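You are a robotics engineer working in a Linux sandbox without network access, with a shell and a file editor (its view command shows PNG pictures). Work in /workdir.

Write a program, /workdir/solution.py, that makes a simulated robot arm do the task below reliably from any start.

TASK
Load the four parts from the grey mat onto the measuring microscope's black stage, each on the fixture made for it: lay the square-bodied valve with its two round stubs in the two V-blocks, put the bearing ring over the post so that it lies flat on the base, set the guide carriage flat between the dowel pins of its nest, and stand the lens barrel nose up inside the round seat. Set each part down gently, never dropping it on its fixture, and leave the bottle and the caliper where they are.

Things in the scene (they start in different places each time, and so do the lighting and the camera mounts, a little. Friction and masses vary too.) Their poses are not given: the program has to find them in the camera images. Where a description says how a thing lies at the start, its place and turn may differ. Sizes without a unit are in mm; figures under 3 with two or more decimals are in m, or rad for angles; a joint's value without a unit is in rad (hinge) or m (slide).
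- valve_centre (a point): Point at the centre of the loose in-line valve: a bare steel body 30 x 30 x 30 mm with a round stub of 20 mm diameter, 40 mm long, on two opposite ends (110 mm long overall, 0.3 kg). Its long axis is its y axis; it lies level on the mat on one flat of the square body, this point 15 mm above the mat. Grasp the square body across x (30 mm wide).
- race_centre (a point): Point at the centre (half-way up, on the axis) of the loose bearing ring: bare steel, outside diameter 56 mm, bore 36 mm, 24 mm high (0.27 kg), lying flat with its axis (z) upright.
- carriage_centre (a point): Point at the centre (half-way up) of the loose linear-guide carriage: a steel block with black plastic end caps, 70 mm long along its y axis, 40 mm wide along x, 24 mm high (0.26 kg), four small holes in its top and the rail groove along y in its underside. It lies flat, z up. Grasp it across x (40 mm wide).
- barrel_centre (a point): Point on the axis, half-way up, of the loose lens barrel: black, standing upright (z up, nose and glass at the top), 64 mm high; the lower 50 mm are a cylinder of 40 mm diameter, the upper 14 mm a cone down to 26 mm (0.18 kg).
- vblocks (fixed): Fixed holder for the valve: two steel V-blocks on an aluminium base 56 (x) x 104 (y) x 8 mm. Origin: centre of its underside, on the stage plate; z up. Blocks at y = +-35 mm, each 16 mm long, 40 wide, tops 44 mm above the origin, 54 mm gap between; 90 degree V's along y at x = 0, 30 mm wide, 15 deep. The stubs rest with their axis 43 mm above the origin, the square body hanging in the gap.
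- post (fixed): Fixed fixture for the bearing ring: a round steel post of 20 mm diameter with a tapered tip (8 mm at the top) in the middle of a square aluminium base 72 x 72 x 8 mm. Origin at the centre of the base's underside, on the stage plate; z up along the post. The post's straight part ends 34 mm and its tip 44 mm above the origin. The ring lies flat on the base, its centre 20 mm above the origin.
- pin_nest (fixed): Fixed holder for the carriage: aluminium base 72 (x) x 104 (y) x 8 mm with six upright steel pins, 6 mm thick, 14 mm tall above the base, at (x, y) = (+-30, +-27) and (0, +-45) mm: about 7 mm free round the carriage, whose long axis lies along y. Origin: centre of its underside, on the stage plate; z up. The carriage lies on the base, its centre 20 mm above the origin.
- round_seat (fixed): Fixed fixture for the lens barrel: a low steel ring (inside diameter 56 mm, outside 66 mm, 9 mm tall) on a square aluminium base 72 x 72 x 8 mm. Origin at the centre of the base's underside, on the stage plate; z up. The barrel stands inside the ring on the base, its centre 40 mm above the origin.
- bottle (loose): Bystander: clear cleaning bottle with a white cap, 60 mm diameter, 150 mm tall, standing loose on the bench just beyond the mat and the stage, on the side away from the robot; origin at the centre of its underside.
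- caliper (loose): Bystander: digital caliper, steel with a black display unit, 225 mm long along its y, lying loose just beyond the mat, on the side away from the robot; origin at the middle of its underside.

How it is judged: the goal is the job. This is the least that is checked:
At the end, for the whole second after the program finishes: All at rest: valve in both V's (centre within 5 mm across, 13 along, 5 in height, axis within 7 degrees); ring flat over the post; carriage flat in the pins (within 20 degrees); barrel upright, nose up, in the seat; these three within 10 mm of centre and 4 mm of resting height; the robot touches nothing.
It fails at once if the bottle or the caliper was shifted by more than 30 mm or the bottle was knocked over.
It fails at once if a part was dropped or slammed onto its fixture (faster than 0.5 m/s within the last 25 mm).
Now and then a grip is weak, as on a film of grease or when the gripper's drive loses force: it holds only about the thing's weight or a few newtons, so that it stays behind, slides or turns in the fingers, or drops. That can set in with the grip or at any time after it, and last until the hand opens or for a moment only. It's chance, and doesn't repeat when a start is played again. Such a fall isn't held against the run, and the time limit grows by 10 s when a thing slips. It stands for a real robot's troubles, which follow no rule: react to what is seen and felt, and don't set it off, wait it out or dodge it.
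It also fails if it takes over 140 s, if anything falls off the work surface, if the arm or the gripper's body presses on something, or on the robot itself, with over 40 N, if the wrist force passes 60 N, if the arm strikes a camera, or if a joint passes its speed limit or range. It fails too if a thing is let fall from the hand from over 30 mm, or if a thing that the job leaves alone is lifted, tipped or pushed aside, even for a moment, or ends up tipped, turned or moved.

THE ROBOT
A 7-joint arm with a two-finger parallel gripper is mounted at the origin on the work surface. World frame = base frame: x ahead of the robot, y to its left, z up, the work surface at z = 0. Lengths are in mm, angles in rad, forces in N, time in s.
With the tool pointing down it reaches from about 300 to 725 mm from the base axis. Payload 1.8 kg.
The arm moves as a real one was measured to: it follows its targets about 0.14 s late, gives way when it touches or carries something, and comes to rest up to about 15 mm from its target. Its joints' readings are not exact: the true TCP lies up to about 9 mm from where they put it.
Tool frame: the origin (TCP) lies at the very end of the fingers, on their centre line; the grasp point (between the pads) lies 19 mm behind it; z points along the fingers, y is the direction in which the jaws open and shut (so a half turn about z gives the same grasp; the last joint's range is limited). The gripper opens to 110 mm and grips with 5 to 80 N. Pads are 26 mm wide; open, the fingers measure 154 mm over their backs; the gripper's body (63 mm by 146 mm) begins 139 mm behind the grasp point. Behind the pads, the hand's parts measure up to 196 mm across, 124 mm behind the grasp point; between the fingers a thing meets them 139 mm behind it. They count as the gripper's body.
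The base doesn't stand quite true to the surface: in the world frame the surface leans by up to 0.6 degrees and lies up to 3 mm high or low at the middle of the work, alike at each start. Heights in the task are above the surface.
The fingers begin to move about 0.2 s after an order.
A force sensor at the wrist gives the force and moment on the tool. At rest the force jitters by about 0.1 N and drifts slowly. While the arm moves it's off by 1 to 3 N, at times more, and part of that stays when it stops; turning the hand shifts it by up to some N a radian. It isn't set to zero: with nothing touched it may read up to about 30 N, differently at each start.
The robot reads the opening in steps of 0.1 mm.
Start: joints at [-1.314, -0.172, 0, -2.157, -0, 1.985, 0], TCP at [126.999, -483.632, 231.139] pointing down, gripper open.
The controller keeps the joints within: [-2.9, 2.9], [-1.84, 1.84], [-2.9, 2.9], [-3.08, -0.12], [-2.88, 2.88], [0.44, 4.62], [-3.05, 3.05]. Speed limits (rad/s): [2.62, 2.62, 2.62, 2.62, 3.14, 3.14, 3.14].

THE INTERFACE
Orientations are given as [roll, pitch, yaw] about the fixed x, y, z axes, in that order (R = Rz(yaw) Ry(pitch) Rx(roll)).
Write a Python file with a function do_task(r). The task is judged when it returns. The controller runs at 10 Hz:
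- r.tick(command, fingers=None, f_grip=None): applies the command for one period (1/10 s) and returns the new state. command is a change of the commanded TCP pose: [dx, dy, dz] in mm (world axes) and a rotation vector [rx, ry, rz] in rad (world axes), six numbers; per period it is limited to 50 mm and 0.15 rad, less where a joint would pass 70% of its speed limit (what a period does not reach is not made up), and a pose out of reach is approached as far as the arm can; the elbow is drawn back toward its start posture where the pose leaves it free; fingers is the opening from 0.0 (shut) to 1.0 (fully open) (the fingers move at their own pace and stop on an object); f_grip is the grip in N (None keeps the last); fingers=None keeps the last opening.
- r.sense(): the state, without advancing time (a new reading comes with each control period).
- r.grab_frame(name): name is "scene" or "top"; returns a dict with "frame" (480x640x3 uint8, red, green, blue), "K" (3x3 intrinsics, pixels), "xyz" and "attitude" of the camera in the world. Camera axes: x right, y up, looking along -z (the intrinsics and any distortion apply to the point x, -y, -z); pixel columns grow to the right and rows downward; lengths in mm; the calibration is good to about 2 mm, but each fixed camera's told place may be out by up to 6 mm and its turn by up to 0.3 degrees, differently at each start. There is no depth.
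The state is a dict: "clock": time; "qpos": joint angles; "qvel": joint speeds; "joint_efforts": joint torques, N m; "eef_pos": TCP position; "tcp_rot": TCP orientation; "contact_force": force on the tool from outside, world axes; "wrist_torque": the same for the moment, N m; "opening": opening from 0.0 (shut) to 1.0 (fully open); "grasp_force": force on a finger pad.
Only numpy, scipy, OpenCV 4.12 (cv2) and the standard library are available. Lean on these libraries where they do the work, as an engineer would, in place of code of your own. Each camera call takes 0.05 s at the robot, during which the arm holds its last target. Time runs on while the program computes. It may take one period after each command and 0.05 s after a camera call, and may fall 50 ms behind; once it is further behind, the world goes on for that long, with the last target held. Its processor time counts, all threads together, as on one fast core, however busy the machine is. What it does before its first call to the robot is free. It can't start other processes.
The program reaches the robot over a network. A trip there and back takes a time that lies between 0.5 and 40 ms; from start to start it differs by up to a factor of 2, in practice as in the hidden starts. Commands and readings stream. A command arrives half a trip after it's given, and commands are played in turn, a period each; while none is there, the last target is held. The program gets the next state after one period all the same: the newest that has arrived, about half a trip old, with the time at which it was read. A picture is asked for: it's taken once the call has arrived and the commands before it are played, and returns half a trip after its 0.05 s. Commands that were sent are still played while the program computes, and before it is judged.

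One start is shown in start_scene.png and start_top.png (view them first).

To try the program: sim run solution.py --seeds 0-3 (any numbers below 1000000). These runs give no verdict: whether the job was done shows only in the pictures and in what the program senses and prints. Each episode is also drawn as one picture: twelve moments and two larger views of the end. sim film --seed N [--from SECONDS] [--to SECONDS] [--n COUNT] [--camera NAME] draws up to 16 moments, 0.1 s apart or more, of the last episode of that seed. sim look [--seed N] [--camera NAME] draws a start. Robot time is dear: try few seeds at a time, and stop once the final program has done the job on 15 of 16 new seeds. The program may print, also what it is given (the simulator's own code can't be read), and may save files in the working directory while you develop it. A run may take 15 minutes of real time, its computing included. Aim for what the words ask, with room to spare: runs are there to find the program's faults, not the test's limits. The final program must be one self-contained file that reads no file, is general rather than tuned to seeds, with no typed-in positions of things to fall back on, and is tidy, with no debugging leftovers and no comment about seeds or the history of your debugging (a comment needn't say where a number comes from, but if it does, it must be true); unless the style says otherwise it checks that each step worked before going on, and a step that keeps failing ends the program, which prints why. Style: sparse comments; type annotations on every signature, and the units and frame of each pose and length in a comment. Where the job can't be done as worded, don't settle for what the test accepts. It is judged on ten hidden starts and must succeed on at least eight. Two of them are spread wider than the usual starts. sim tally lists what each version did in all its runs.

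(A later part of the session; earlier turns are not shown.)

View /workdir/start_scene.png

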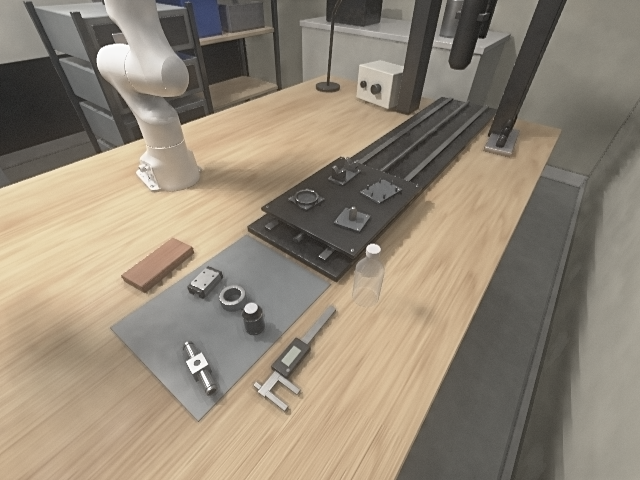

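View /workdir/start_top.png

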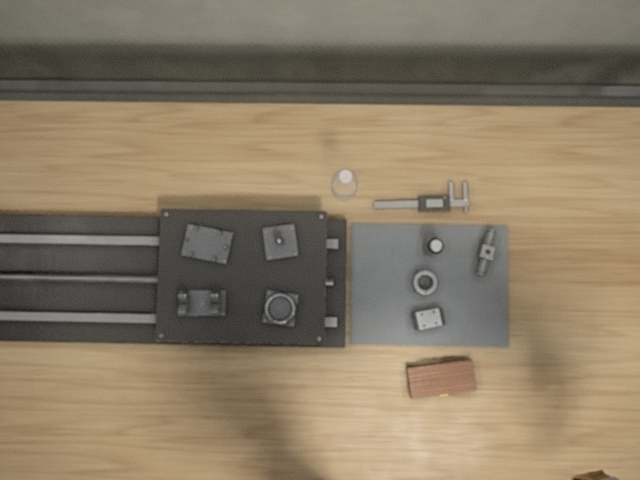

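```bash
cd /workdir && cat -n solution.py | sed -n 1,520p
```

```bash
cd /workdir && cat -n solution.py | sed -n 520,1000p; ls pics | tail
```

```text
     1	"""Load four parts from the mat onto their fixtures on the microscope stage.
     2	
     3	Things are found by fitting edge models to both cameras. The arm's readings are tied to the
     4	cameras by touching the mat and the stage and by watching the fingers. Each part is lowered until
     5	it is felt to rest, and is then checked in the pictures.
     6	
     7	Lengths are in mm, angles in rad, forces in N. "Bench frame" is the world frame as the registered
     8	cameras see it, with the bench at z = 0. "Tool frame" has its origin at the TCP.
     9	"""
    10	from collections import deque
    11	from collections.abc import Iterator, Sequence
    12	from copy import copy
    13	from dataclasses import dataclass
    14	from typing import Any
    15	
    16	import cv2
    17	import numpy as np
    18	from scipy.optimize import least_squares, minimize
    19	from scipy.spatial import ConvexHull
    20	from scipy.spatial.transform import Rotation
    21	
    22	cv2.setNumThreads(1)
    23	Array = np.ndarray
    24	
    25	UP = np.array([0.0, 0.0, 1.0])
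    26	MAT_TOP = 2.0  # mm above the bench
    27	STAGE_TOP = 62.5  # mm above the bench, before the cameras refine it
    28	FULL_OPENING = 110.0  # mm
    29	GRIP = 30.0  # N
    30	SQUEEZE = 3.0  # mm by which the opening reads short of a gripped part's width
    31	DROOP = 0.017  # rad by which the fingers lean toward the base, unknown to the joints
    32	HEADROOM = 22.0  # mm kept above whatever is passed over
    33	MAX_TRIES = 7
    34	
    35	
    36	class Failure(Exception):
    37	    """The job cannot go on."""
    38	
    39	
    40	class Setback(Exception):
    41	    """A step went wrong and may be tried again after a fresh look."""
    42	
    43	
    44	class WeakGrip(Exception):
    45	    """The pads have lost their force while the part is still between them."""
    46	
    47	
    48	# ---------------------------------------------------------------- geometry
    49	
    50	@dataclass(frozen=True)
    51	class Pose:
    52	    p: Array  # mm; bench frame unless said otherwise
    53	    R: Array  # 3 x 3, the body's axes in that frame
    54	
    55	    def apply(self, points: Array) -> Array:  # mm, from the body's frame into the pose's
    56	        return points @ self.R.T + self.p
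    57	
    58	    def inverse(self) -> "Pose":
    59	        return Pose(-self.p @ self.R, self.R.T)
    60	
    61	    def __matmul__(self, other: "Pose") -> "Pose":
    62	        return Pose(self.apply(other.p), self.R @ other.R)
    63	
    64	    def raised(self, dz: float) -> "Pose":  # mm
    65	        return Pose(self.p + dz * UP, self.R)
    66	
    67	
    68	def turn(rotvec: Sequence[float] | Array) -> Array:  # rad
    69	    return cv2.Rodrigues(np.asarray(rotvec, float))[0]
    70	
    71	
    72	def turn_between(start: Array, end: Array) -> Array:  # rad, about the outer frame's axes
    73	    return Rotation.from_matrix(end @ start.T).as_rotvec()
    74	
    75	
    76	def yaws(span: float, step: float) -> list[Array]:  # degrees
    77	    return [turn(UP * a) for a in np.radians(np.arange(0, span, step))]
    78	
    79	
    80	def unit(v: Array) -> Array:
    81	    return v / np.linalg.norm(v, axis=-1, keepdims=True)
    82	
    83	
    84	def azimuth(v: Array) -> float:  # rad about z
    85	    return float(np.arctan2(v[1], v[0]))
    86	
    87	
    88	def tool_axes(jaw: Array, approach: Array) -> Array:
    89	    return np.column_stack([np.cross(jaw, approach), jaw, approach])
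    90	
    91	
    92	# Corners of convex solids: mm, in the frame of the thing that they make up.
    93	def box(width: float, length: float, z0: float, z1: float) -> Array:
    94	    return np.array([[x * width / 2, y * length / 2, z]
    95	                     for x in (-1, 1) for y in (-1, 1) for z in (z0, z1)])
    96	
    97	
    98	def lathe(profile: Sequence[tuple[float, float]], sides: int = 24) -> Array:  # (radius, z)
    99	    a = np.arange(sides) * 2 * np.pi / sides
   100	    return np.vstack([np.c_[r * np.cos(a), r * np.sin(a), np.full(sides, z)] for r, z in profile])
   101	
   102	
   103	def rod(radius: float, z0: float, z1: float, sides: int = 24) -> Array:
   104	    return lathe([(radius, z0), (radius, z1)], sides)
   105	
   106	
   107	class Shape:
   108	    """A union of convex solids with points along its edges (mm, own frame)."""
   109	
   110	    def __init__(self, solids: Sequence[Array], spacing: float = 3.0) -> None:
   111	        rows, planes = [], []
   112	        for corners in solids:
   113	            hull = ConvexHull(corners)
   114	            planes.append(np.unique(hull.equations.round(5), axis=0))
   115	            for face, k in zip(*np.nonzero(hull.neighbors > np.arange(hull.nsimplex)[:, None])):
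   116	                n1, n2 = hull.equations[[face, hull.neighbors[face, k]], :3]
   117	                a, b = corners[hull.simplices[face, [k - 1, k - 2]]]
   118	                length = np.linalg.norm(b - a)
   119	                if n1 @ n2 < 0.9999 and length > 0.5:
   120	                    n = max(1, round(length / spacing))
   121	                    at = a + np.outer(np.arange(n) + 0.5, b - a) / n
   122	                    rows.append(np.c_[at, np.tile(np.r_[(b - a) / n, n1, n2], (n, 1))])
   123	        self.planes = np.vstack(planes)
   124	        self.starts = np.cumsum([0] + [len(p) for p in planes[:-1]])
   125	        self.corners = np.vstack(solids)
   126	        table = np.vstack(rows)
   127	        at, _, n1, n2 = np.hsplit(table, 4)
   128	        # Where a face runs on flush into the next solid, no edge shows.
   129	        seam = np.any([(self.distances(at + 0.3 * a - 0.05 * b) < 0)
   130	                       & (self.distances(at + 0.3 * a + 0.05 * b) > 0)
   131	                       for a, b in ((n1, n2), (n2, n1))], axis=0)
   132	        self.points, self.steps, self.normal1, self.normal2 = np.hsplit(table[~seam], 4)
   133	        self.crease = (self.normal1 * self.normal2).sum(1) < 0.85
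   134	
   135	    def distances(self, points: Array) -> Array:
   136	        """Lower bounds on the points' distances from the shape, negative inside it."""
   137	        gaps = points @ self.planes[:, :3].T + self.planes[:, 3]
   138	        return np.maximum.reduceat(gaps, self.starts, axis=1).min(1)
   139	
   140	    def hides(self, points: Array, eye: Array) -> Array:
   141	        rates = unit(eye - points) @ self.planes[:, :3].T + 1e-9
   142	        hits = -(points @ self.planes[:, :3].T + self.planes[:, 3] + 0.3) / rates
   143	        enter = np.maximum.reduceat(np.where(rates < 0, hits, 0), self.starts, axis=1)
   144	        leave = np.minimum.reduceat(np.where(rates > 0, hits, 1e6), self.starts, axis=1)
   145	        return (np.maximum(enter, 0) < leave).any(1)
   146	
   147	    def visible(self, eye: Array) -> Array:
   148	        rays = eye - self.points
   149	        front1, front2 = (rays * self.normal1).sum(1) > 0, (rays * self.normal2).sum(1) > 0
   150	        index = np.flatnonzero((front1 != front2) | (front1 & self.crease))
   151	        return index[~self.hides(self.points[index], eye)]
   152	
   153	
   154	Body = tuple[Shape, Pose]  # mm, bench frame
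   155	
   156	
   157	def clearance(points: Array, obstacles: Sequence[Body]) -> float:  # mm, bench frame
   158	    return min((shape.distances(pose.inverse().apply(points)).min() for shape, pose in obstacles),
   159	               default=np.inf)
   160	
   161	
   162	# A finger's thickness by distance behind the TCP: (distance, thickness) in mm, tool frame.
   163	FINGER = np.array([(0, 2.5), (26, 15), (57, 26.7), (87.5, 35.5), (122, 39.5)])
   164	
   165	
   166	def finger_shape(gap: float) -> Shape:  # mm, tool frame
   167	    blade = np.array([[x, y, -depth] for depth, thick in FINGER for y in (0, thick) for x in (-13, 13)])
   168	    holder, rib = box(28, 29, -144, -122) + [0, 27, 0], box(26, 5, -88, -82) + [0, 36, 0]
   169	    return Shape([(solid + [0, gap / 2, 0]) * [1, side, 1]
   170	                  for solid in (blade, holder, rib) for side in (-1, 1)])
   171	
   172	
   173	def hand_points(gap: float) -> Array:  # mm, tool frame
   174	    fingers = [[x, side * (gap / 2 + y), -depth] for depth in range(0, 144, 7)
   175	               for y in (0, np.interp(depth, *FINGER.T) + 4 * (depth > 100))
   176	               for x in (-13, -4, 4, 13) for side in (-1, 1)]
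   177	    body = [[x, y, z] for x in (-32, 0, 32) for y in range(-98, 99, 14) for z in (-143, -200)]
   178	    return np.vstack([fingers, body, rod(65, -320, -250, 12)])
   179	
   180	
   181	# mm, each about its own centre: on top of the mat and the stage, under the bottle.
   182	MAT = Shape([box(280, 366, -0.1, 0)], 6)
   183	STAGE_SCREWS = Shape([rod(5, 0, 1, 12) + [x, y, 0] for x in (-137, 137) for y in (-177, 177)])
   184	STAGE = Shape([box(300, 380, -STAGE_TOP, 0)], 50)
   185	BOTTLE = Shape([lathe([(30, 0), (30, 105), (14, 130)]), rod(15, 130, 150)])
   186	# mm, mat's frame: the stage's bed and its rails, and strips beside the mat where other things lie.
   187	BED = Shape([box(300, 800, 0, 19) + [0, 593, 0]], 50)
   188	SURROUNDS = [BED, Shape([box(w, 770, 0, 36) + [x, 605, 0] for x, w in ((-90, 22), (0, 14), (90, 22))], 50),
   189	             Shape([box(150, 450, 0, 20) + [220, -30, 0]], 50),
   190	             Shape([box(100, 250, 0, 28) + [-205, 0, 0]], 50)]
   191	
   192	
   193	@dataclass(frozen=True, eq=False)
   194	class Part:
   195	    name: str
   196	    shape: Shape  # mm; origin at the part's centre
   197	    fixture: Shape  # mm; origin at the centre of the fixture's underside
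   198	    fixture_symmetry: float  # degrees
   199	    round: bool
   200	    reach: float  # mm by which the fingertips pass the part's centre
   201	    rest: float  # mm from the fixture's origin up to the seated part's centre
   202	    guide: float  # mm above the seated height at which the part enters the fixture
   203	    play: tuple[float, float]  # mm that a seated part may be off centre, fixture's x and y
   204	    tumbles: tuple[tuple[float, float, float], ...] = ()  # rad; turns into its other ways of lying
   205	
   206	
   207	QUARTER = np.pi / 2
   208	PINS = [(x, y, 0) for x in (-30, 30) for y in (-27, 27)] + [(0, 45, 0), (0, -45, 0)]  # mm, nest's frame
   209	V_HALF = [(0, 8), (20, 8), (20, 44), (15, 44), (0, 29)]  # x, z in mm, V-blocks' frame
   210	
   211	RING = Part(
   212	    "ring", Shape([rod(28, -12, 12), rod(18, 12, 12.1)]),
   213	    Shape([box(72, 72, 0, 8), lathe([(10, 8), (10, 34), (4, 44)], 16)]),
   214	    fixture_symmetry=90, round=True, reach=8, rest=20, guide=36, play=(9, 9),
   215	    tumbles=((QUARTER, 0, 0),))
   216	VALVE = Part(
   217	    "valve", Shape([box(30, 30, -15, 15), rod(10, -55, 55) @ turn([QUARTER, 0, 0]),
   218	                    rod(5, 15, 15.1, 16)]),
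   219	    Shape([box(56, 104, 0, 8)] + [np.array([[side * x, y + dy, z] for x, z in V_HALF
   220	                                            for dy in (-8, 8)], float)
   221	                                  for side in (-1, 1) for y in (-35, 35)]),
   222	    fixture_symmetry=180, round=False, reach=11, rest=43, guide=16, play=(4, 12))
   223	CARRIAGE = Part(
   224	    "carriage", Shape([box(40, 52, -1, 12), box(39.4, 70, -1, 11.6)]
   225	                      + [box(12, 52, -12, -1) + [x, 0, 0] for x in (-14, 14)]
   226	                      + [box(11.4, 70, -11.6, -1) + [x, 0, 0] for x in (-14, 14)]
   227	                      + [rod(2.5, 12, 12.1, 8) + [x, y, 0] for x in (-13, 13) for y in (-14, 14)]),
   228	    Shape([box(72, 104, 0, 8)] + [rod(3, 8, 22, 12) + pin for pin in PINS]),
   229	    fixture_symmetry=180, round=False, reach=8, rest=20, guide=14, play=(8, 8),
   230	    tumbles=((0, QUARTER, 0), (0, -QUARTER, 0), (0, np.pi, 0)))
   231	BARREL = Part(
   232	    "barrel", Shape([lathe([(20, -32), (20, 18), (13, 32)])]),
   233	    Shape([box(72, 72, 0, 8), rod(33, 8, 17), rod(28, 17, 17.1)]),
   234	    fixture_symmetry=90, round=True, reach=16, rest=40, guide=9, play=(9, 9),
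   235	    tumbles=((QUARTER, 0, 0), (-QUARTER, 0, 0)))
   236	PARTS = (RING, VALVE, CARRIAGE, BARREL)
   237	
   238	
   239	def underside(part: Part, R: Array) -> float:
   240	    """How far (mm) the part, so turned, reaches below its centre."""
   241	    return float(-(part.shape.corners @ R[2]).min())
   242	
   243	
   244	# ---------------------------------------------------------------- vision
   245	
   246	class View:
   247	    """A picture's edges (strength and doubled angle) and its camera's pose (mm, bench frame)."""
   248	
   249	    def __init__(self, robot: Any, name: str, pose: Pose | None = None, frames: int = 1) -> None:
   250	        shots = [robot.grab_frame(name) for _ in range(frames)]
   251	        self.K = np.asarray(shots[0]["K"], float)
   252	        axes = Rotation.from_euler("xyz", shots[0]["attitude"]).as_matrix() * [1, -1, -1]
   253	        self.pose = pose or Pose(np.asarray(shots[0]["xyz"], float), axes)
   254	        image = np.mean([shot["frame"] for shot in shots], axis=0, dtype=np.float32)
   255	        image = cv2.GaussianBlur(cv2.log(image + 40), (0, 0), 0.6)
   256	        gx, gy = (cv2.Scharr(image, -1, *order, scale=1 / 32) for order in ((1, 0), (0, 1)))
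   257	        grey = np.full((1, 3), 1 / 3)
   258	        c, s = cv2.transform(gx * gx - gy * gy, grey), cv2.transform(2 * gx * gy, grey)
   259	        strength = np.sqrt(cv2.magnitude(c, s)) + 1e-6
   260	        self.edges = cv2.merge([c, s]) / (strength * (strength + 0.06))[..., None]
   261	
   262	    def project(self, points: Array) -> Array:  # mm, bench frame, to pixels
   263	        h = (points - self.pose.p) @ self.pose.R @ self.K.T
   264	        return h[..., :2] / h[..., 2:]
   265	
   266	    def lift(self, pixel: Array, z: float) -> Array:
   267	        """The point at height z (mm, bench frame) that a pixel shows."""
   268	        ray = self.pose.R @ np.linalg.solve(self.K, np.r_[pixel, 1.0])
   269	        return self.pose.p + ray * (z - self.pose.p[2]) / ray[2]
   270	
   271	
   272	class Outline:
   273	    """The edges that a shape near a given pose (mm, bench frame) shows in a view."""
   274	
   275	    def __init__(self, shape: Shape, pose: Pose, view: View, covers: Sequence[Body] = ()) -> None:
   276	        index = shape.visible(pose.inverse().apply(view.pose.p))
   277	        for cover, at in covers:
   278	            hidden = cover.hides((at.inverse() @ pose).apply(shape.points[index]),
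   279	                                 at.inverse().apply(view.pose.p))
   280	            if not hidden.all():
   281	                index = index[~hidden]
   282	        self.view, self.pose, self.points = view, pose, shape.points[index]
   283	        self.pixels = view.project(pose.apply(self.points))
   284	        du, dv = (view.project(pose.apply(self.points + shape.steps[index])) - self.pixels).T
   285	        length = np.hypot(du, dv) + 1e-6
   286	        self.weights = np.c_[dv * dv - du * du, -2 * du * dv] / (length * length.sum())[:, None]
   287	
   288	    def score(self, pose: Pose) -> float:  # mm, bench frame
   289	        pixels = self.view.project(pose.apply(self.points)).astype(np.float32)
   290	        seen = cv2.remap(self.view.edges, pixels[None], None, cv2.INTER_CUBIC)[0]
   291	        return float((seen * self.weights).sum())
   292	
   293	    def sweep(self, reach: int | Array) -> tuple[float, Pose]:
   294	        """Slide the outline by up to `reach` pixels, at the same height, to where it fits best."""
   295	        reach = np.broadcast_to(reach, 2).astype(int)
   296	        cells = np.round(self.pixels).astype(int)
   297	        corner, size = cells.min(0), np.ptp(cells, axis=0) + 1
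   298	        template = np.zeros((size[1], size[0], 2), np.float32)
   299	        np.add.at(template, tuple((cells - corner).T[::-1]), self.weights)
   300	        window = cv2.warpAffine(self.view.edges, np.c_[np.eye(2), reach - corner],
   301	                                tuple(size + 2 * reach), flags=cv2.INTER_NEAREST)
   302	        _, score, _, at = cv2.minMaxLoc(cv2.matchTemplate(window, template, cv2.TM_CCORR))
   303	        pixel = self.view.project(self.pose.p) + at - reach
   304	        return score, Pose(self.view.lift(pixel, self.pose.p[2]), self.pose.R)
   305	
   306	
   307	Fit = tuple[float, Pose]  # score, and pose in mm, bench frame
   308	SLIDING, PLANAR, FREE = np.eye(6)[:2], np.eye(6)[[0, 1, 5]], np.eye(6)
   309	
   310	
   311	def best(fits: Sequence[Fit]) -> Fit:
   312	    return max(fits, key=lambda fit: fit[0])
   313	
   314	
   315	def refine(shape: Shape, pose: Pose, views: Sequence[View], freedom: Array = PLANAR,
   316	           covers: Sequence[Body] = ()) -> Fit:
   317	    """Climb from a pose (mm, bench frame) to the best fit along the twists in `freedom`."""
   318	    outlines = [Outline(shape, pose, view, covers) for view in views]
   319	
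   320	    def moved(x: Array) -> Pose:
   321	        twist = x @ freedom
   322	        return Pose(pose.p + twist[:3], turn(twist[3:] / 35) @ pose.R)
   323	
   324	    def cost(x: Array) -> float:
   325	        trial = moved(x)
   326	        return -sum(outline.score(trial) for outline in outlines) / len(outlines)
   327	
   328	    simplex = np.vstack([np.zeros(len(freedom)), 1.5 * np.eye(len(freedom))])
   329	    result = minimize(cost, simplex[0], method="Nelder-Mead",
   330	                      options={"initial_simplex": simplex, "xatol": 0.15, "fatol": 1e-3})
   331	    return -result.fun, moved(result.x)
   332	
   333	
   334	def search(shape: Shape, turns: Sequence[Array], centre: Array, half: Sequence[float], view: View,
   335	           avoid: Sequence[Array] = (), keep: int = 4, tile: float = 150) -> list[Pose]:
   336	    """The best distinct poses within `half` of `centre`, clear of `avoid` (mm, bench frame)."""
   337	    counts = np.ceil(2 * np.array(half) / tile).astype(int)
   338	    size = 2 * np.array(half) / counts
   339	    fits = []
   340	    for cell in np.ndindex(*counts):
   341	        middle = centre + np.r_[(np.array(cell) + 0.5) * size - half, 0]
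   342	        reach = np.ptp(view.project(middle + box(*size, 0, 0)), axis=0) / 2 + 1
   343	        fits += [Outline(shape, Pose(middle, R), view).sweep(reach) for R in turns]
   344	    found: list[Pose] = []
   345	    for _, pose in sorted(fits, key=lambda fit: -fit[0]):
   346	        if (all(np.linalg.norm((pose.p - point)[:2]) > 40 for point in avoid)
   347	                and all(np.abs(pose.apply(shape.corners) - other.apply(shape.corners)).max() > 7
   348	                        for other in found)):
   349	            found.append(pose)
   350	            if len(found) == keep:
   351	                break
   352	    return found
   353	
   354	
   355	class Scene:
   356	    """What the cameras know: every pose is in the bench frame (mm)."""
   357	
   358	    def __init__(self, robot: Any) -> None:
   359	        self.robot = robot
   360	        self.top, self.side = View(robot, "top", frames=2), View(robot, "scene", frames=2)
   361	        self.first_views = self.top, self.side
   362	        self.parts: dict[Part, Pose] = {}
   363	        self.fixtures: dict[Part, Pose] = {}
   364	        self.clarity: dict[Part, float] = {}  # how well each part's outline fitted at first
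   365	        self.last_score: dict[Part, float] = {}
   366	
   367	        below = self.top.lift(self.top.K[:2, 2], STAGE_TOP)
   368	        self.stage = self.find("stage", STAGE_SCREWS, [turn(UP * a) for a in (-0.01, 0, 0.01)],
   369	                               below, (250, 450), [self.top])
   370	        beside = np.r_[self.stage.p[:2] - [0, 475], MAT_TOP]
   371	        self.mat = self.find("mat", MAT, [self.stage.R], beside, (60, 170), [self.top])
   372	        self.find_all([self.top])
   373	        self.register()
   374	        views = [self.top, self.side]
   375	        self.find_all(views)
   376	        beyond = self.mat.apply(np.array([270, 200, -MAT_TOP]))
   377	        self.bottle = self.find("bottle", BOTTLE, [np.eye(3)], beyond, (130, 250), views, least=0.1)
   378	        for part, pose in self.parts.items():
   379	            self.clarity[part] = self.last_score[part] = refine(part.shape, pose, views)[0]
   380	
   381	    def find(self, name: str, shape: Shape, turns: Sequence[Array], centre: Array,
   382	             half: Sequence[float], views: Sequence[View], avoid: Sequence[Array] = (),
   383	             least: float = 0.15) -> Pose:
   384	        """The shape's pose within `half` of `centre` and clear of `avoid` (mm, bench frame)."""
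   385	        freedom = PLANAR if len(turns) > 1 or shape is MAT else SLIDING
   386	        fits = [refine(shape, pose, views, freedom)
   387	                for pose in search(shape, turns, centre, half, self.top, avoid)]
   388	        if not fits or best(fits)[0] < least:
   389	            raise Failure(f"cannot find the {name}")
   390	        return best(fits)[1]
   391	
   392	    def find_all(self, views: Sequence[View]) -> None:
   393	        """Find the parts and the fixtures, the most distinct ones first."""
   394	        taken: list[Array] = []
   395	        for part in PARTS:
   396	            centre = self.mat.p + UP * underside(part, np.eye(3))
   397	            self.parts[part] = self.find(part.name, part.shape, yaws(1 if part.round else 180, 6),
   398	                                         centre, (140, 185), views, taken)
   399	            taken.append(self.parts[part].p)
   400	        for part in (BARREL, RING, CARRIAGE, VALVE):
   401	            self.fixtures[part] = self.find(f"{part.name}'s fixture", part.fixture,
   402	                                            yaws(part.fixture_symmetry, 6), self.stage.p,
   403	                                            (115, 145), views, taken)
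   404	            taken.append(self.fixtures[part].p)
   405	
   406	    def register(self) -> None:
   407	        """Correct both cameras' poses, and the stage's height, until the two views agree."""
   408	        top, side = self.top, self.side
   409	        told = top.pose, side.pose
   410	        marks = []
   411	        for shape, pose, on_stage in ([(p.shape, self.parts[p], 0) for p in PARTS]
   412	                                      + [(p.fixture, self.fixtures[p], 1) for p in PARTS]):
   413	            _, seen = refine(shape, Outline(shape, pose, side).sweep(11)[1], [side], SLIDING)
   414	            marks.append((top.project(pose.p), side.project(seen.p), pose.p[2], on_stage))
   415	        # Spreads of each camera's place and turn, the bench's height and lean, the stage's height.
   416	        spread = np.r_[np.tile(np.repeat([3.5, 0.003], 3), 2), 2, 0.005, 0.005, 1]
   417	
   418	        def residuals(x: Array) -> Array:
   419	            e = x * spread
   420	            lean = turn([e[13], e[14], 0])
   421	            bench = Pose(self.mat.p - lean @ self.mat.p + e[12] * UP, lean)
   422	            top.pose = bench @ Pose(told[0].p + e[0:3], turn(e[3:6]) @ told[0].R)
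   423	            side.pose = bench @ Pose(told[1].p + e[6:9], turn(e[9:12]) @ told[1].R)
   424	            misses = [side.project(top.lift(a, z + e[15] * on_stage)) - b for a, b, z, on_stage in marks]
   425	            return np.r_[np.ravel(misses) / 0.4, x]
   426	
   427	        pixels = top.project(self.mat.p), top.project(self.stage.p)
   428	        x = least_squares(residuals, np.zeros(len(spread)), loss="soft_l1").x
   429	        if np.median(np.abs(residuals(x)[:-len(x)])) > 3:
   430	            raise Failure("the two cameras disagree about the scene")
   431	        self.mat = Pose(top.lift(pixels[0], MAT_TOP), self.mat.R)
   432	        self.stage = Pose(top.lift(pixels[1], STAGE_TOP + x[15] * spread[15]), self.stage.R)
   433	
   434	    def seat(self, part: Part) -> Pose:  # mm, bench frame
   435	        return self.fixtures[part].raised(part.rest)
   436	
   437	    def seated(self, part: Part) -> bool:
   438	        off = self.seat(part).inverse() @ self.parts[part]
   439	        aligned = off.R[2, 2] > np.cos(0.17)
   440	        if part is VALVE:
   441	            aligned = abs(off.R[1, 1]) > np.cos(0.1)
   442	        elif part is CARRIAGE:
   443	            aligned = aligned and abs(off.R[1, 1]) > np.cos(0.3)
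   444	        return bool(aligned and abs(off.p[2]) < 4 and (np.abs(off.p[:2]) < part.play).all())
   445	
   446	    def obstacles(self, but: Part | None = None) -> list[Body]:
   447	        return ([(STAGE, self.stage), (BOTTLE, self.bottle)]
   448	                + [(shape, self.mat) for shape in SURROUNDS]
   449	                + [(part.fixture, pose) for part, pose in self.fixtures.items()]
   450	                + [(part.shape, pose) for part, pose in self.parts.items() if part is not but])
   451	
   452	    def free_spot(self, but: Part) -> Array:
   453	        """A roomy point on the mat (mm, bench frame), near enough for the hand to lean there."""
   454	        grid = self.mat.apply(np.array([[x, y, 0] for x in range(-80, 81, 20)
   455	                                        for y in range(-120, 81, 20)], float))
   456	        others = [(part.shape, pose) for part, pose in self.parts.items() if part is not but]
   457	        return max(grid[np.hypot(grid[:, 0], grid[:, 1]) < 590],
   458	                   key=lambda at: min(clearance(at[None], others), 110)
   459	                   - 0.1 * np.linalg.norm(at - self.mat.p))
   460	
   461	    def update(self, suspect: Part | None) -> Part | None:
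   462	        """Look again for every part, first where it should be; returns one that is not found."""
   463	        self.top = View(self.robot, "top", self.top.pose, 2)
   464	        self.side = View(self.robot, "scene", self.side.pose)
   465	        for part in sorted(PARTS, key=lambda part: part is suspect):
   466	            score, pose = self.track(part, self.parts[part])
   467	            if score < (0.9 * self.clarity[part] if part is suspect else 0.65 * self.last_score[part]):
   468	                score, pose = best([(score, pose), self.track(part, self.seat(part)), *self.hunt(part)])
   469	            if score < 0.45 * self.clarity[part]:
   470	                return part
   471	            self.parts[part], self.last_score[part] = pose, score
   472	        return None
   473	
   474	    def covers(self, point: Array) -> list[Body]:  # mm, bench frame
   475	        return [(part.fixture, pose) for part, pose in self.fixtures.items()
   476	                if np.linalg.norm(pose.p - point) < 80]
   477	
   478	    def track(self, part: Part, pose: Pose) -> Fit:  # mm, bench frame
   479	        views, covers = [self.top, self.side], self.covers(pose.p)
   480	        starts = [pose] + [Outline(part.shape, pose, view, covers).sweep(4)[1] for view in views]
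   481	        level = best([refine(part.shape, start, views, PLANAR, covers) for start in starts])
   482	        askew = refine(part.shape, level[1], views, FREE, covers)
   483	        return askew if askew[0] > 1.15 * level[0] else level
   484	
   485	    def floor(self, point: Array) -> float:
   486	        """Height of the mat, the stage or its bed under a point (mm, bench frame)."""
   487	        for shape, pose in ((STAGE, self.stage), (BED, self.mat)):
   488	            if clearance(np.array([[*point[:2], 10.0]]), [(shape, pose)]) < 0:
   489	                return pose.apply(shape.corners)[:, 2].max()
   490	        return MAT_TOP
   491	
   492	    def hunt(self, part: Part) -> Iterator[Fit]:
   493	        """Try each way in which the part can lie against the edges that were not there at first."""
   494	        fresh = copy(self.top)
   495	        changed = np.linalg.norm(self.top.edges - self.first_views[0].edges, axis=2) > 0.3
   496	        fresh.edges = self.top.edges * cv2.dilate(changed.astype(np.float32), np.ones((5, 5)))[..., None]
   497	        others = [pose.p for other, pose in self.parts.items() if other is not part]
   498	        for tumble in ((0, 0, 0), *part.tumbles):
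   499	            level = not any(tumble)
   500	            turns = [spin @ turn(tumble) for spin in yaws(1 if level and part.round else 180, 9)]
   501	            depth = underside(part, turns[0])
   502	            between = np.r_[(self.mat.p + self.stage.p)[:2] / 2, MAT_TOP + depth]
   503	            for rough in (search(part.shape, turns, between, (230, 470), fresh, others, 2, 240)
   504	                          + search(part.shape, turns, self.stage.p + depth * UP, (150, 190), fresh,
   505	                                   others, 3, 190)):
   506	                pixel = self.top.project(rough.p)
   507	                ray = [Pose(self.top.lift(pixel, self.floor(rough.p) + depth + rise), rough.R)
   508	                       for rise in range(0, 37, 4)]
   509	                outline = Outline(part.shape, ray[0], self.side)
   510	                for start in {0, int(np.argmax([outline.score(pose) for pose in ray]))}:
   511	                    score, pose = self.track(part, ray[start])
   512	                    before = np.mean([Outline(part.shape, pose, view).score(pose)
   513	                                      for view in self.first_views])
   514	                    likely = (1 if level else 0.92) * (1 if start == 0 else 0.88)
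   515	                    yield likely * (score - 0.5 * max(before - 0.08, 0)), pose
   516	
   517	
   518	# ---------------------------------------------------------------- arm
   519	
   520	class HandEye:
```

```text
   520	class HandEye:
   521	    """Gaussian-process estimate of what to add to a TCP reading to get the bench frame (mm)."""
   522	
   523	    def __init__(self) -> None:
   524	        self.rows = np.zeros((0, 8))  # reading, direction, offset along it, its uncertainty
   525	        self.weights = np.zeros((0, 3))
   526	
   527	    @staticmethod
   528	    def kernel(a: Array, b: Array) -> Array:  # mm, base frame
   529	        return 6.0 ** 2 + 3.0 ** 2 * np.exp(-((a - b) ** 2).sum(-1) / (2 * 300.0 ** 2))
   530	
   531	    def observe(self, reading: Array, direction: Array, offset: float, sigma: float) -> None:
   532	        """Add the offset measured along one direction at a TCP reading (mm, base frame)."""
   533	        self.rows = np.vstack([self.rows, np.r_[reading, direction, offset, sigma]])
   534	        at, along, offsets, sigmas = np.hsplit(self.rows, [3, 6, 7])
   535	        gram = self.kernel(at[:, None], at) * (along @ along.T) + np.diagflat(sigmas ** 2)
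   536	        self.weights = np.linalg.solve(gram, offsets) * along
   537	
   538	    def offset(self, reading: Array) -> Array:  # mm, base frame
   539	        return self.kernel(reading, self.rows[:, :3]) @ self.weights
   540	
   541	
   542	def droop(point: Array) -> Array:  # mm, bench frame
   543	    return turn(DROOP * unit(np.cross(UP, point)))
   544	
   545	
   546	class Arm:
   547	    """Leads the TCP through bench-frame poses, trimming away the arm's sag and stiction."""
   548	
   549	    TRAVEL = np.full(6, 0.1)
   550	    ALIGN = np.full(6, 0.3)
   551	    # Trimming the orientation makes the TCP wander, so it is left alone near things.
   552	    FINE = np.array([0.3, 0.3, 0.25, 0, 0, 0.2])
   553	    FEEL = np.array([0.3, 0.3, 0, 0, 0, 0.2])
   554	    HOLD = np.zeros(6)
   555	
   556	    def __init__(self, robot: Any) -> None:
   557	        self.robot = robot
   558	        self.state = robot.sense()
   559	        self.hand_eye = HandEye()
   560	        self.goal, self.sent = self.pose(), self.reading()
   561	        self.goals = deque([self.goal] * 3, maxlen=3)  # the arm runs two periods behind
   562	        self.forces = deque([self.state["contact_force"][2]], maxlen=4)
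   563	        self.trim = np.zeros(6)  # integral action: mm and rad, bench axes
   564	        self.push = np.zeros(3)  # proportional action, radial only as sideways it rings: mm
   565	        self.gap = FULL_OPENING  # mm, as ordered
   566	        self.held = False
   567	        self.weak = False  # the present grip has been felt to weaken
   568	
   569	    def reading(self) -> Pose:  # mm, robot's base frame
   570	        return Pose(np.asarray(self.state["eef_pos"], float),
   571	                    Rotation.from_euler("xyz", self.state["tcp_rot"]).as_matrix())
   572	
   573	    def pose(self) -> Pose:  # mm, bench frame
   574	        reading = self.reading()
   575	        return Pose(reading.p + self.hand_eye.offset(reading.p), droop(reading.p) @ reading.R)
   576	
   577	    def opening(self) -> float:  # mm
   578	        return self.state["opening"] * FULL_OPENING
   579	
   580	    def error(self) -> Array:  # mm and rad, bench frame
   581	        now = self.pose()
   582	        return np.r_[self.goals[0].p - now.p, turn_between(now.R, self.goals[0].R)]
   583	
   584	    def step(self, goal: Pose, gains: Array) -> None:  # mm, bench frame
   585	        self.goal = goal
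   586	        self.goals.append(goal)
   587	        order = Pose(goal.p - self.hand_eye.offset(goal.p) + self.trim[:3] + self.push,
   588	                     turn(self.trim[3:]) @ droop(goal.p).T @ goal.R)
   589	        change = np.r_[order.p - self.sent.p, turn_between(self.sent.R, order.R)]
   590	        self.state = self.robot.tick(change, fingers=self.gap / FULL_OPENING, f_grip=GRIP)
   591	        self.sent = order
   592	        self.forces.append(self.state["contact_force"][2])
   593	        limit = np.repeat([6.0, 0.03], 3)
   594	        correction = gains * np.clip(self.error(), -limit, limit)
   595	        self.trim += correction
   596	        if gains.any():
   597	            outward = unit(goal.p * [1, 1, 0])
   598	            self.push = 2.2 * (correction[:3] @ outward) * outward
   599	        if self.held and self.opening() < 12:
   600	            self.held = False
   601	            raise Setback("it slipped out of the fingers")
   602	
   603	    def wait(self, periods: int, gains: Array = HOLD) -> None:
   604	        for _ in range(periods):
   605	            self.step(self.goal, gains)
   606	
   607	    def settle(self, gains: Array, tolerance: float = 1.2, periods: int = 10) -> None:  # mm
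   608	        self.wait(2, gains)
   609	        for _ in range(periods):
   610	            self.wait(1, gains)
   611	            if np.abs(self.error()[:3] * (gains[:3] > 0)).max() < tolerance:
   612	                return
   613	
   614	    def route(self, points: Sequence[Array], R: Array, speed: float) -> Iterator[Pose]:
   615	        """A pose a period from the present goal through `points` (mm, bench frame), at `speed` mm/s."""
   616	        path = np.array([self.goal.p, *points])
   617	        along = np.r_[0, np.cumsum(np.linalg.norm(np.diff(path, axis=0), axis=1))]
   618	        start = attitude(self.goal)
   619	        swing = attitude(Pose(path[-1], R)) - start
   620	        seconds = max(1.5 * along[-1] / speed, np.sqrt(along[-1] / 200), 0.2, abs(swing[2]) / 0.75)
   621	        seconds += 1.4 * np.hypot(*swing[:2])  # leaning swings the whole forearm
   622	        for u in np.linspace(0, 1, int(np.ceil(10 * seconds)) + 1)[1:]:
   623	            u = u * u * (3 - 2 * u)
   624	            point = np.array([np.interp(u * along[-1], along, axis) for axis in path.T])
   625	            yield Pose(point, from_attitude(start + u * swing))
   626	
   627	    def move(self, points: Sequence[Array], R: Array, speed: float) -> None:  # mm, bench frame; mm/s
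   628	        for goal in self.route(points, R, speed):
   629	            self.step(goal, self.TRAVEL)
   630	            if self.held and not self.weak and self.state["grasp_force"] < GRIP / 2:
   631	                self.weak = True
   632	                raise WeakGrip
   633	
   634	    def rise(self, z: float) -> None:  # mm, bench frame
   635	        if z > self.goal.p[2]:
   636	            self.move([np.r_[self.goal.p[:2], z]], self.goal.R, 200)
   637	
   638	    def approach(self, points: Sequence[Array], speed: float = 110) -> bool:  # mm, mm/s
   639	        """Go down through the points (bench frame); False if something is in the way."""
   640	        free = np.mean(self.forces)
   641	        for goal in self.route(points, self.goal.R, speed):
   642	            self.step(goal, self.FINE)
   643	            if self.forces[-1] - free > 6:
   644	                self.relax()
   645	                return False
   646	        return True
   647	
   648	    def feel_down(self, high: float, low: float) -> float | None:
   649	        """Go down gently until stopped; the TCP's height there, or None (mm, bench frame).
   650	
   651	        Above `high` it takes a firmer push, so that a part can slide in along its guides.
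   652	        """
   653	        free = np.mean(self.forces)
   654	        while self.pose().p[2] > low and self.goal.p[2] > low - 25:
   655	            touching = self.forces[-1] - free > 2
   656	            self.step(self.goal.raised(-2.2), self.HOLD if touching else self.FEEL)
   657	            firm = 2.5 if self.pose().p[2] < high else 7.0
   658	            if self.forces[-1] - free > firm:
   659	                self.wait(2)
   660	                if self.forces[-1] - free > 0.7 * firm:
   661	                    height = self.pose().p[2]
   662	                    self.relax()
   663	                    return height
   664	        return None
   665	
   666	    def relax(self) -> None:
   667	        self.goal = Pose(np.r_[self.goal.p[:2], self.pose().p[2] - 1], self.goal.R)
   668	        self.wait(2)
   669	
   670	    def set_gap(self, gap: float) -> None:  # mm
   671	        self.held = self.weak = False
   672	        self.gap = gap
   673	        self.wait(4)
   674	
   675	
   676	def wrist_twist(tool: Pose) -> float:
   677	    """About the last joint's angle (rad) with the tool at this pose (mm, bench frame)."""
   678	    x_axis = Rotation.align_vectors(-UP, tool.R[:, 2])[0].apply(tool.R[:, 0])
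   679	    return (azimuth(tool.p) - azimuth(x_axis) + np.pi) % (2 * np.pi) - np.pi
   680	
   681	
   682	def attitude(tool: Pose) -> Array:
   683	    """Lean about x and y, and yaw (rad, bench frame); the yaw never wraps short of the wrist's stop."""
   684	    lean = Rotation.align_vectors(tool.R[:, 2], -UP)[0].as_rotvec()
   685	    return np.r_[lean[:2], azimuth(tool.p) - wrist_twist(tool)]
   686	
   687	
   688	def from_attitude(angles: Array) -> Array:  # rad, bench frame
   689	    return turn([angles[0], angles[1], 0]) @ turn(UP * angles[2]) * [1, -1, -1]
   690	
   691	
   692	# ---------------------------------------------------------------- planning
   693	
   694	def skyline(start: Array, end: Array, radius: float, hang: float, obstacles: Sequence[Body]) -> Array:
   695	    """Lowest way for a load of `radius` that hangs `hang` below the TCP (mm, bench frame)."""
   696	    shares = np.linspace(0, 1, 25)
   697	    line = start[:2] + np.outer(shares, (end - start)[:2])
   698	    heights = np.full(len(shares), MAT_TOP)
   699	    for shape, pose in obstacles:
   700	        corners = pose.apply(shape.corners)
   701	        footprint = cv2.convexHull(corners[:, :2].astype(np.float32))
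   702	        near = [cv2.pointPolygonTest(footprint, tuple(point), True) > -radius for point in line]
   703	        heights[near] = np.maximum(heights[near], corners[:, 2].max())
   704	    heights += HEADROOM + hang
   705	    heights[[0, -1]] = np.maximum(heights[[0, -1]], [start[2], end[2]])
   706	    hull = ConvexHull(np.c_[np.r_[shares, 0, 1], np.r_[heights, -1, -1]]).vertices
   707	    return np.c_[line, heights][np.sort(hull[hull < len(shares)])]
   708	
   709	
   710	@dataclass(frozen=True)
   711	class Plan:
   712	    part: Part
   713	    grasp: Pose  # the TCP in the part's frame, mm
   714	    width: float  # mm between the pads when gripping
   715	    gap: float  # mm of opening on the way down
   716	    target: Pose  # where the part is to go: mm, bench frame
   717	    on_fixture: bool
   718	    room: float  # mm around the hand as it grips
   719	    merit: float
   720	
   721	
   722	def within_reach(tool: Pose) -> bool:  # mm, bench frame
   723	    wrist = np.hypot(*(tool.p - 360 * tool.R[:, 2])[:2])
   724	    if tool.R[2, 2] < -0.95:
   725	        return abs(wrist_twist(tool)) < 2.4
   726	    return abs(wrist_twist(tool)) < 2.0 and 380 < wrist < 660
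   727	
   728	
   729	def choose(scene: Scene, part: Part, hand: Pose, grasps: Sequence[Pose], targets: Sequence[Pose],
   730	           on_fixture: bool) -> Plan | None:
   731	    """Pick the grasp (mm, part's frame) and target with the most room and the least turning.
   732	
   733	    The hand and the targets are in mm, bench frame.
   734	    """
   735	    pose, obstacles = scene.parts[part], scene.obstacles(part)
   736	    at_pick = [body for body in obstacles if clearance(pose.p[None], [body]) < 250]
   737	    at_place = [body for body in obstacles if body[0] not in (STAGE, part.fixture) or not on_fixture]
   738	    place_room: dict[tuple[float, ...], float] = {}
   739	    plans = []
   740	    for grasp in grasps:
   741	        pick = pose @ grasp
   742	        if not within_reach(pick):
   743	            continue
   744	        width = float(np.ptp(part.shape.corners @ grasp.R[:, 1]))
   745	        hands = {margin: hand_points(width + 2 * margin) for margin in (5, 8, 12)}
   746	        room, margin = max((min(clearance(pick.apply(points), at_pick), margin), margin)
   747	                           for margin, points in hands.items())
   748	        for target in targets:
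   749	            place = target @ grasp
   750	            if not within_reach(place):
   751	                continue
   752	            key = tuple(place.R.round(2).flat)
   753	            if key not in place_room:
   754	                place_room[key] = clearance(place.apply(hands[8]), at_place)
   755	            turning = np.abs(np.diff([wrist_twist(tool) for tool in (hand, pick, place)])).sum()
   756	            edge_on = sum(abs(tool.R[:2, 1] @ unit((tool.p - scene.side.pose.p)[:2]))
   757	                          for tool in (pick, place))
   758	            lean = 2 + pick.R[2, 2] + place.R[2, 2]
   759	            merit = room + min(place_room[key], 8) - 0.5 * turning - 1.5 * edge_on - 10 * lean
   760	            plans.append(Plan(part, grasp, width, width + 2 * margin, target, on_fixture, room, merit))
   761	    return max(plans, key=lambda plan: plan.merit, default=None)
   762	
   763	
   764	def plan_move(scene: Scene, part: Part, hand: Pose) -> Plan | None:
   765	    """Plan to load the part, or to right it on the mat; the hand is in mm, bench frame."""
   766	    pose, seat = scene.parts[part], scene.seat(part)
   767	    if not 290 < np.hypot(*pose.p[:2]) < 760:
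   768	        return None
   769	    tilt = np.arccos(np.clip(pose.R[2, 2], -1, 1))
   770	    if tilt < 0.8:
   771	        grasps = [Pose(-part.reach * UP, tool_axes(spin[:, 0], -UP))
   772	                  for spin in yaws(360, 15 if part.round else 180)]
   773	        targets = [Pose(seat.p, seat.R @ spin) for spin in yaws(360, 30 if part.round else 180)]
   774	        return choose(scene, part, hand, grasps, targets, True)
   775	
   776	    spot = scene.free_spot(part)
   777	    axis = unit(np.cross(pose.R[:, 2], UP) if tilt < 2.5 else pose.R[:, 1] * [1, 1, 0])
   778	
   779	    def roll(angle: float, jaws: Sequence[Array], spins: Sequence[Array]) -> Plan | None:
   780	        """Lean one way to grip and the other to let go, so that the part turns by `angle`."""
   781	        turned = turn(axis * angle) @ pose.R
   782	        low = min(underside(part, pose.R), underside(part, turned))
   783	        reach = min((low - 4 - 13 * np.sin(angle / 2)) / np.cos(angle / 2), 14)
   784	        down = turn(-axis * angle / 2) @ -UP
   785	        grasps = [pose.inverse() @ Pose(pose.p + reach * down, tool_axes(sign * jaw, down))
   786	                  for jaw in jaws for sign in (1, -1)]
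   787	        targets = [Pose(spot + underside(part, turned) * UP, spin @ turned) for spin in spins]
   788	        return choose(scene, part, hand, grasps, targets, False)
   789	
   790	    plan = roll(min(tilt, QUARTER), [axis], yaws(360, 30))
   791	    if plan is not None and plan.room > 2:
   792	        return plan
   793	    # No room to lean there: first lay it in the open, to be rolled about a line from the base.
   794	    heading = azimuth(spot) - azimuth(axis)
   795	    return roll(0, [axis] if part.round else [axis, np.cross(axis, UP)],
   796	                [turn(UP * (heading + flip)) for flip in (0, np.pi)])
   797	
   798	
   799	# ---------------------------------------------------------------- the job
   800	
   801	class Job:
   802	    """Below, `in_hand` is a part's pose in the tool frame, `target` in the bench frame (mm)."""
   803	
   804	    def __init__(self, robot: Any) -> None:
   805	        self.robot = robot
   806	        self.arm = Arm(robot)
   807	        self.scene = Scene(robot)
   808	
   809	    def say(self, text: str) -> None:
   810	        print(f"{self.arm.state['clock']:6.1f} s  {text}")
   811	
   812	    def travel(self, target: Pose, load: Part | None = None, hang: float = 0.0) -> None:
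   813	        """Go up, over and stop above the target (mm, bench frame); the load hangs `hang` mm down."""
   814	        way = skyline(self.arm.goal.p, target.p, 80, hang, self.scene.obstacles(load))
   815	        self.arm.rise(way[0, 2])
   816	        self.arm.move(way[1:], target.R, 150 if self.arm.weak else 290 if load else 380)
   817	        self.arm.settle(Arm.ALIGN, 5)
   818	
   819	    def sight_fingers(self, reach: int = 3, covers: Sequence[Body] = ()) -> bool:
   820	        """Refine the hand-eye offset from the fingers, sought within `reach` pixels."""
   821	        arm = self.arm
   822	        view = View(self.robot, "scene", self.scene.side.pose)
   823	        shape = finger_shape(arm.opening())
   824	        _, rough = Outline(shape, arm.pose(), view, covers).sweep(reach)
   825	        score, seen = refine(shape, rough, [view], SLIDING, covers)
   826	        reading = arm.reading().p
   827	        if score < 0.27 or np.linalg.norm(view.project(seen.p) - view.project(arm.pose().p)) > reach + 1:
   828	            return False
   829	        ray = unit(seen.p - view.pose.p)
   830	        across = unit(np.cross(ray, UP))
   831	        side_on = abs(across @ seen.R[:, 1]) > 0.5
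   832	        for direction, sigma in ((across, 1.2), (np.cross(across, ray), 1.2 if side_on else 4.0)):
   833	            arm.hand_eye.observe(reading, direction, direction @ (seen.p - reading), sigma)
   834	        return True
   835	
   836	    def touch_off(self, surface: Pose, half: tuple[int, int]) -> None:
   837	        """Tie the arm's readings to a bare spot within `half` of a surface (mm, bench frame)."""
   838	        arm = self.arm
   839	        jaw = unit(np.cross(surface.p - self.scene.side.pose.p, UP))
   840	        R = min((tool_axes(sign * jaw, -UP) for sign in (1, -1)),
   841	                key=lambda R: abs(wrist_twist(Pose(surface.p, R))))
   842	        arm.gap = 24
   843	        hand = hand_points(arm.gap) @ R.T
   844	        things = [body for body in self.scene.obstacles() if body[0] is not STAGE]
   845	        shifts = np.stack(np.meshgrid(*(np.linspace(-h, h, 5) for h in half), 0), -1).reshape(-1, 3)
   846	        spot = max(surface.apply(shifts), key=lambda at: min(clearance(hand + at, things), 25)
   847	                   - 0.05 * np.linalg.norm(at - surface.p))
   848	        self.travel(Pose(spot + 55 * UP, R))
   849	        seen = self.sight_fingers(9)
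   850	        arm.approach([spot + 17 * UP])
   851	        arm.wait(4, Arm.FEEL)
   852	        height = arm.feel_down(np.inf, spot[2] - 20)
   853	        if height is None or height > spot[2] + 20:
   854	            raise Failure("felt no surface where the cameras show one")
   855	        arm.hand_eye.observe(arm.reading().p, UP, spot[2] - arm.reading().p[2], 0.5)
   856	        if not (self.sight_fingers(9) or seen):
   857	            raise Failure("cannot see the fingers in the scene camera")
   858	
   859	    def look(self, suspect: Part | None) -> None:
   860	        """Draw the hand in toward the base, out of both cameras' way, and find all the parts."""
   861	        for point in np.array([[335, np.clip(self.arm.goal.p[1], -60, 60), 170], [150, -380, 200]], float):
   862	            yaw = azimuth(point) - np.clip(wrist_twist(self.arm.goal), -1.5, 1.5)
   863	            self.travel(Pose(point, from_attitude(np.array([0, 0, yaw]))))
   864	            missing = self.scene.update(suspect)
   865	            if missing is None:
   866	                return
   867	        raise Failure(f"cannot see the {missing.name} any more")
   868	
   869	    def pick(self, plan: Plan) -> Pose:
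   870	        """Grip the part; returns its pose in the tool frame (mm)."""
   871	        arm, part = self.arm, plan.part
   872	        pose = self.scene.parts[part]
   873	        grip = pose @ plan.grasp
   874	        hover = Pose(grip.p - 55 * grip.R[:, 2], grip.R)
   875	        arm.gap = plan.gap
   876	        self.travel(hover)
   877	        self.sight_fingers()
   878	        if arm.approach([hover.p, grip.p]):
   879	            arm.settle(Arm.FINE, 1.5, 6)
   880	        if np.linalg.norm(arm.pose().p - grip.p) > 8:
   881	            raise Setback("the fingers met something on the way down")
   882	        self.sight_fingers(covers=[(part.shape, pose)])
   883	        arm.gap = plan.width + 2
   884	        arm.wait(1)
   885	        arm.set_gap(0)
   886	        if abs(arm.opening() + SQUEEZE - plan.width) > 5:
   887	            raise Setback(f"the fingers closed to {arm.opening():.0f} mm")
   888	        if arm.state["grasp_force"] < GRIP / 2:
   889	            raise Setback("the grip is weak")
   890	        arm.held = True
   891	        arm.goal = Pose(arm.pose().p, arm.goal.R)
   892	        # The jaws centre the part and square it up; along the pads it stays where it lay.
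   893	        return Pose((arm.pose().inverse() @ pose).p * [1, 0, 1], plan.grasp.R.T)
   894	
   895	    def carry(self, part: Part, in_hand: Pose, target: Pose, height: float) -> Pose:
   896	        """Bring the part `height` mm above the target; returns the tool's pose there (bench frame)."""
   897	        tool = target @ in_hand.inverse()
   898	        hang = max(underside(part, at.R @ in_hand.R) - at.R[2] @ in_hand.p for at in (tool, self.arm.goal))
   899	        self.travel(tool.raised(height), part, hang)
   900	        return tool
   901	
   902	    def release(self, plan: Plan, in_hand: Pose, target: Pose) -> None:
   903	        lies = (self.arm.pose() @ in_hand).p
   904	        self.scene.parts[plan.part] = Pose(np.r_[lies[:2], target.p[2]], target.R)
   905	        self.arm.set_gap(plan.width + 16)
   906	
   907	    def lay_down(self, plan: Plan, in_hand: Pose, target: Pose) -> None:
   908	        """Set the part on an open surface, feeling for it early in case the part hangs low."""
   909	        arm, tool = self.arm, target @ in_hand.inverse()
   910	        if np.linalg.norm((tool.p - arm.goal.p)[:2]) > 20 or not np.allclose(tool.R, arm.goal.R, atol=0.1):
   911	            self.carry(plan.part, in_hand, target, 50)
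   912	        arm.approach([np.r_[tool.p[:2], min(tool.p[2] + 25, arm.goal.p[2])]])
   913	        arm.wait(3, Arm.FEEL)
   914	        arm.feel_down(np.inf, tool.p[2] - 10)
   915	        self.release(plan, in_hand, target)
   916	
   917	    def load(self, plan: Plan, in_hand: Pose) -> None:
   918	        arm, part = self.arm, plan.part
   919	        tool = self.carry(part, in_hand, plan.target, part.guide + 40)
   920	        self.sight_fingers(covers=[(part.shape, arm.pose() @ in_hand)])
   921	        if arm.approach([tool.raised(part.guide + 6).p], 70):
   922	            arm.settle(Arm.FEEL)
   923	            self.sight_fingers(covers=[(part.shape, arm.pose() @ in_hand)])
   924	        height = arm.feel_down(tool.p[2] + 4, tool.p[2] - 8)
   925	        if height is not None and height < tool.p[2] + 5:
   926	            self.release(plan, in_hand, plan.target)
   927	            return
   928	        # Caught on the fixture, or shifted in the fingers: letting go here could drop it.
   929	        spot = self.scene.free_spot(part) + underside(part, plan.target.R) * UP
   930	        swing = azimuth(spot) - azimuth(tool.p)
   931	        arm.rise(tool.p[2] + part.guide + 60)
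   932	        self.lay_down(plan, in_hand, Pose(spot, turn(UP * swing) @ plan.target.R))
   933	        raise Setback("it did not go down to its seat, so it is back on the mat")
   934	
   935	    def deliver(self, plan: Plan, in_hand: Pose) -> None:
   936	        if plan.on_fixture:
   937	            self.load(plan, in_hand)
   938	        else:
   939	            self.lay_down(plan, in_hand, plan.target)
   940	
   941	    def attempt(self, plan: Plan) -> bool:
   942	        """Carry out a plan; True if all went as it should."""
   943	        origin = self.scene.parts[plan.part]
   944	        try:
   945	            in_hand = self.pick(plan)
   946	            try:
   947	                self.deliver(plan, in_hand)
   948	            except WeakGrip:
   949	                # Rather than fling it along, stop and make for the nearer place to set it down.
   950	                back, on = (np.linalg.norm(pose.p - self.arm.goal.p) for pose in (origin, plan.target))
   951	                if back < on:
   952	                    self.lay_down(plan, in_hand, origin)
   953	                    raise Setback("the grip weakened, so it is back where it was") from None
   954	                self.deliver(plan, in_hand)
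   955	        except Setback as setback:
   956	            self.say(f"{plan.part.name}: {setback}")
   957	            self.arm.set_gap(plan.gap)
   958	            return False
   959	        return True
   960	
   961	    def run(self) -> None:
   962	        scene = self.scene
   963	        self.touch_off(scene.stage, (20, 20))
   964	        self.touch_off(scene.mat, (90, 120))
   965	        tries = dict.fromkeys(PARTS, 0)
   966	        doubtful: set[Part] = set()
   967	        while waiting := [part for part in PARTS if part in doubtful or not scene.seated(part)]:
   968	            plans = [plan for part in waiting if (plan := plan_move(scene, part, self.arm.goal))]
   969	            if not plans:
   970	                raise Failure(f"the {waiting[0].name} lies where the hand cannot reach it")
   971	            plan = max(plans, key=lambda plan: plan.merit - 4 * tries[plan.part])
   972	            part = plan.part
   973	            tries[part] += 1
   974	            if tries[part] > MAX_TRIES:
   975	                raise Failure(f"the {part.name} is not seated after {MAX_TRIES} tries")
   976	            if not plan.on_fixture:
   977	                self.say(f"{part.name}: it has fallen over; turning it on the mat")
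   978	            went_well = self.attempt(plan)
   979	            just_righted = not plan.on_fixture and plan.target.R[2, 2] > 0.9
   980	            self.look(part if just_righted or not went_well else None)
   981	            # A part that fell into its fixture and is not clearly seen there is set once more.
   982	            unclear = not went_well and scene.last_score[part] < 0.8 * scene.clarity[part]
   983	            if unclear and scene.seated(part) and part not in doubtful:
   984	                doubtful.add(part)
   985	                continue
   986	            doubtful.discard(part)
   987	            if scene.seated(part):
   988	                off = np.linalg.norm((scene.parts[part].p - scene.seat(part).p)[:2])
   989	                self.say(f"{part.name}: seated, {off:.1f} mm off centre")
   990	        self.say("all four parts are seated")
   991	
   992	
   993	def do_task(r: Any) -> None:
   994	    try:
   995	        Job(r).run()
   996	    except Failure as failure:
   997	        print(f"Stopped: {failure}.")
film_33_11.png
film_34_12.png
film_35_13.png
film_36_14.png
film_39_15.png
film_39_16.png
film_39_17.png
look_1.png
look_2.png
part_0_13.png
```

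View /workdir/pics/film_39_17.png

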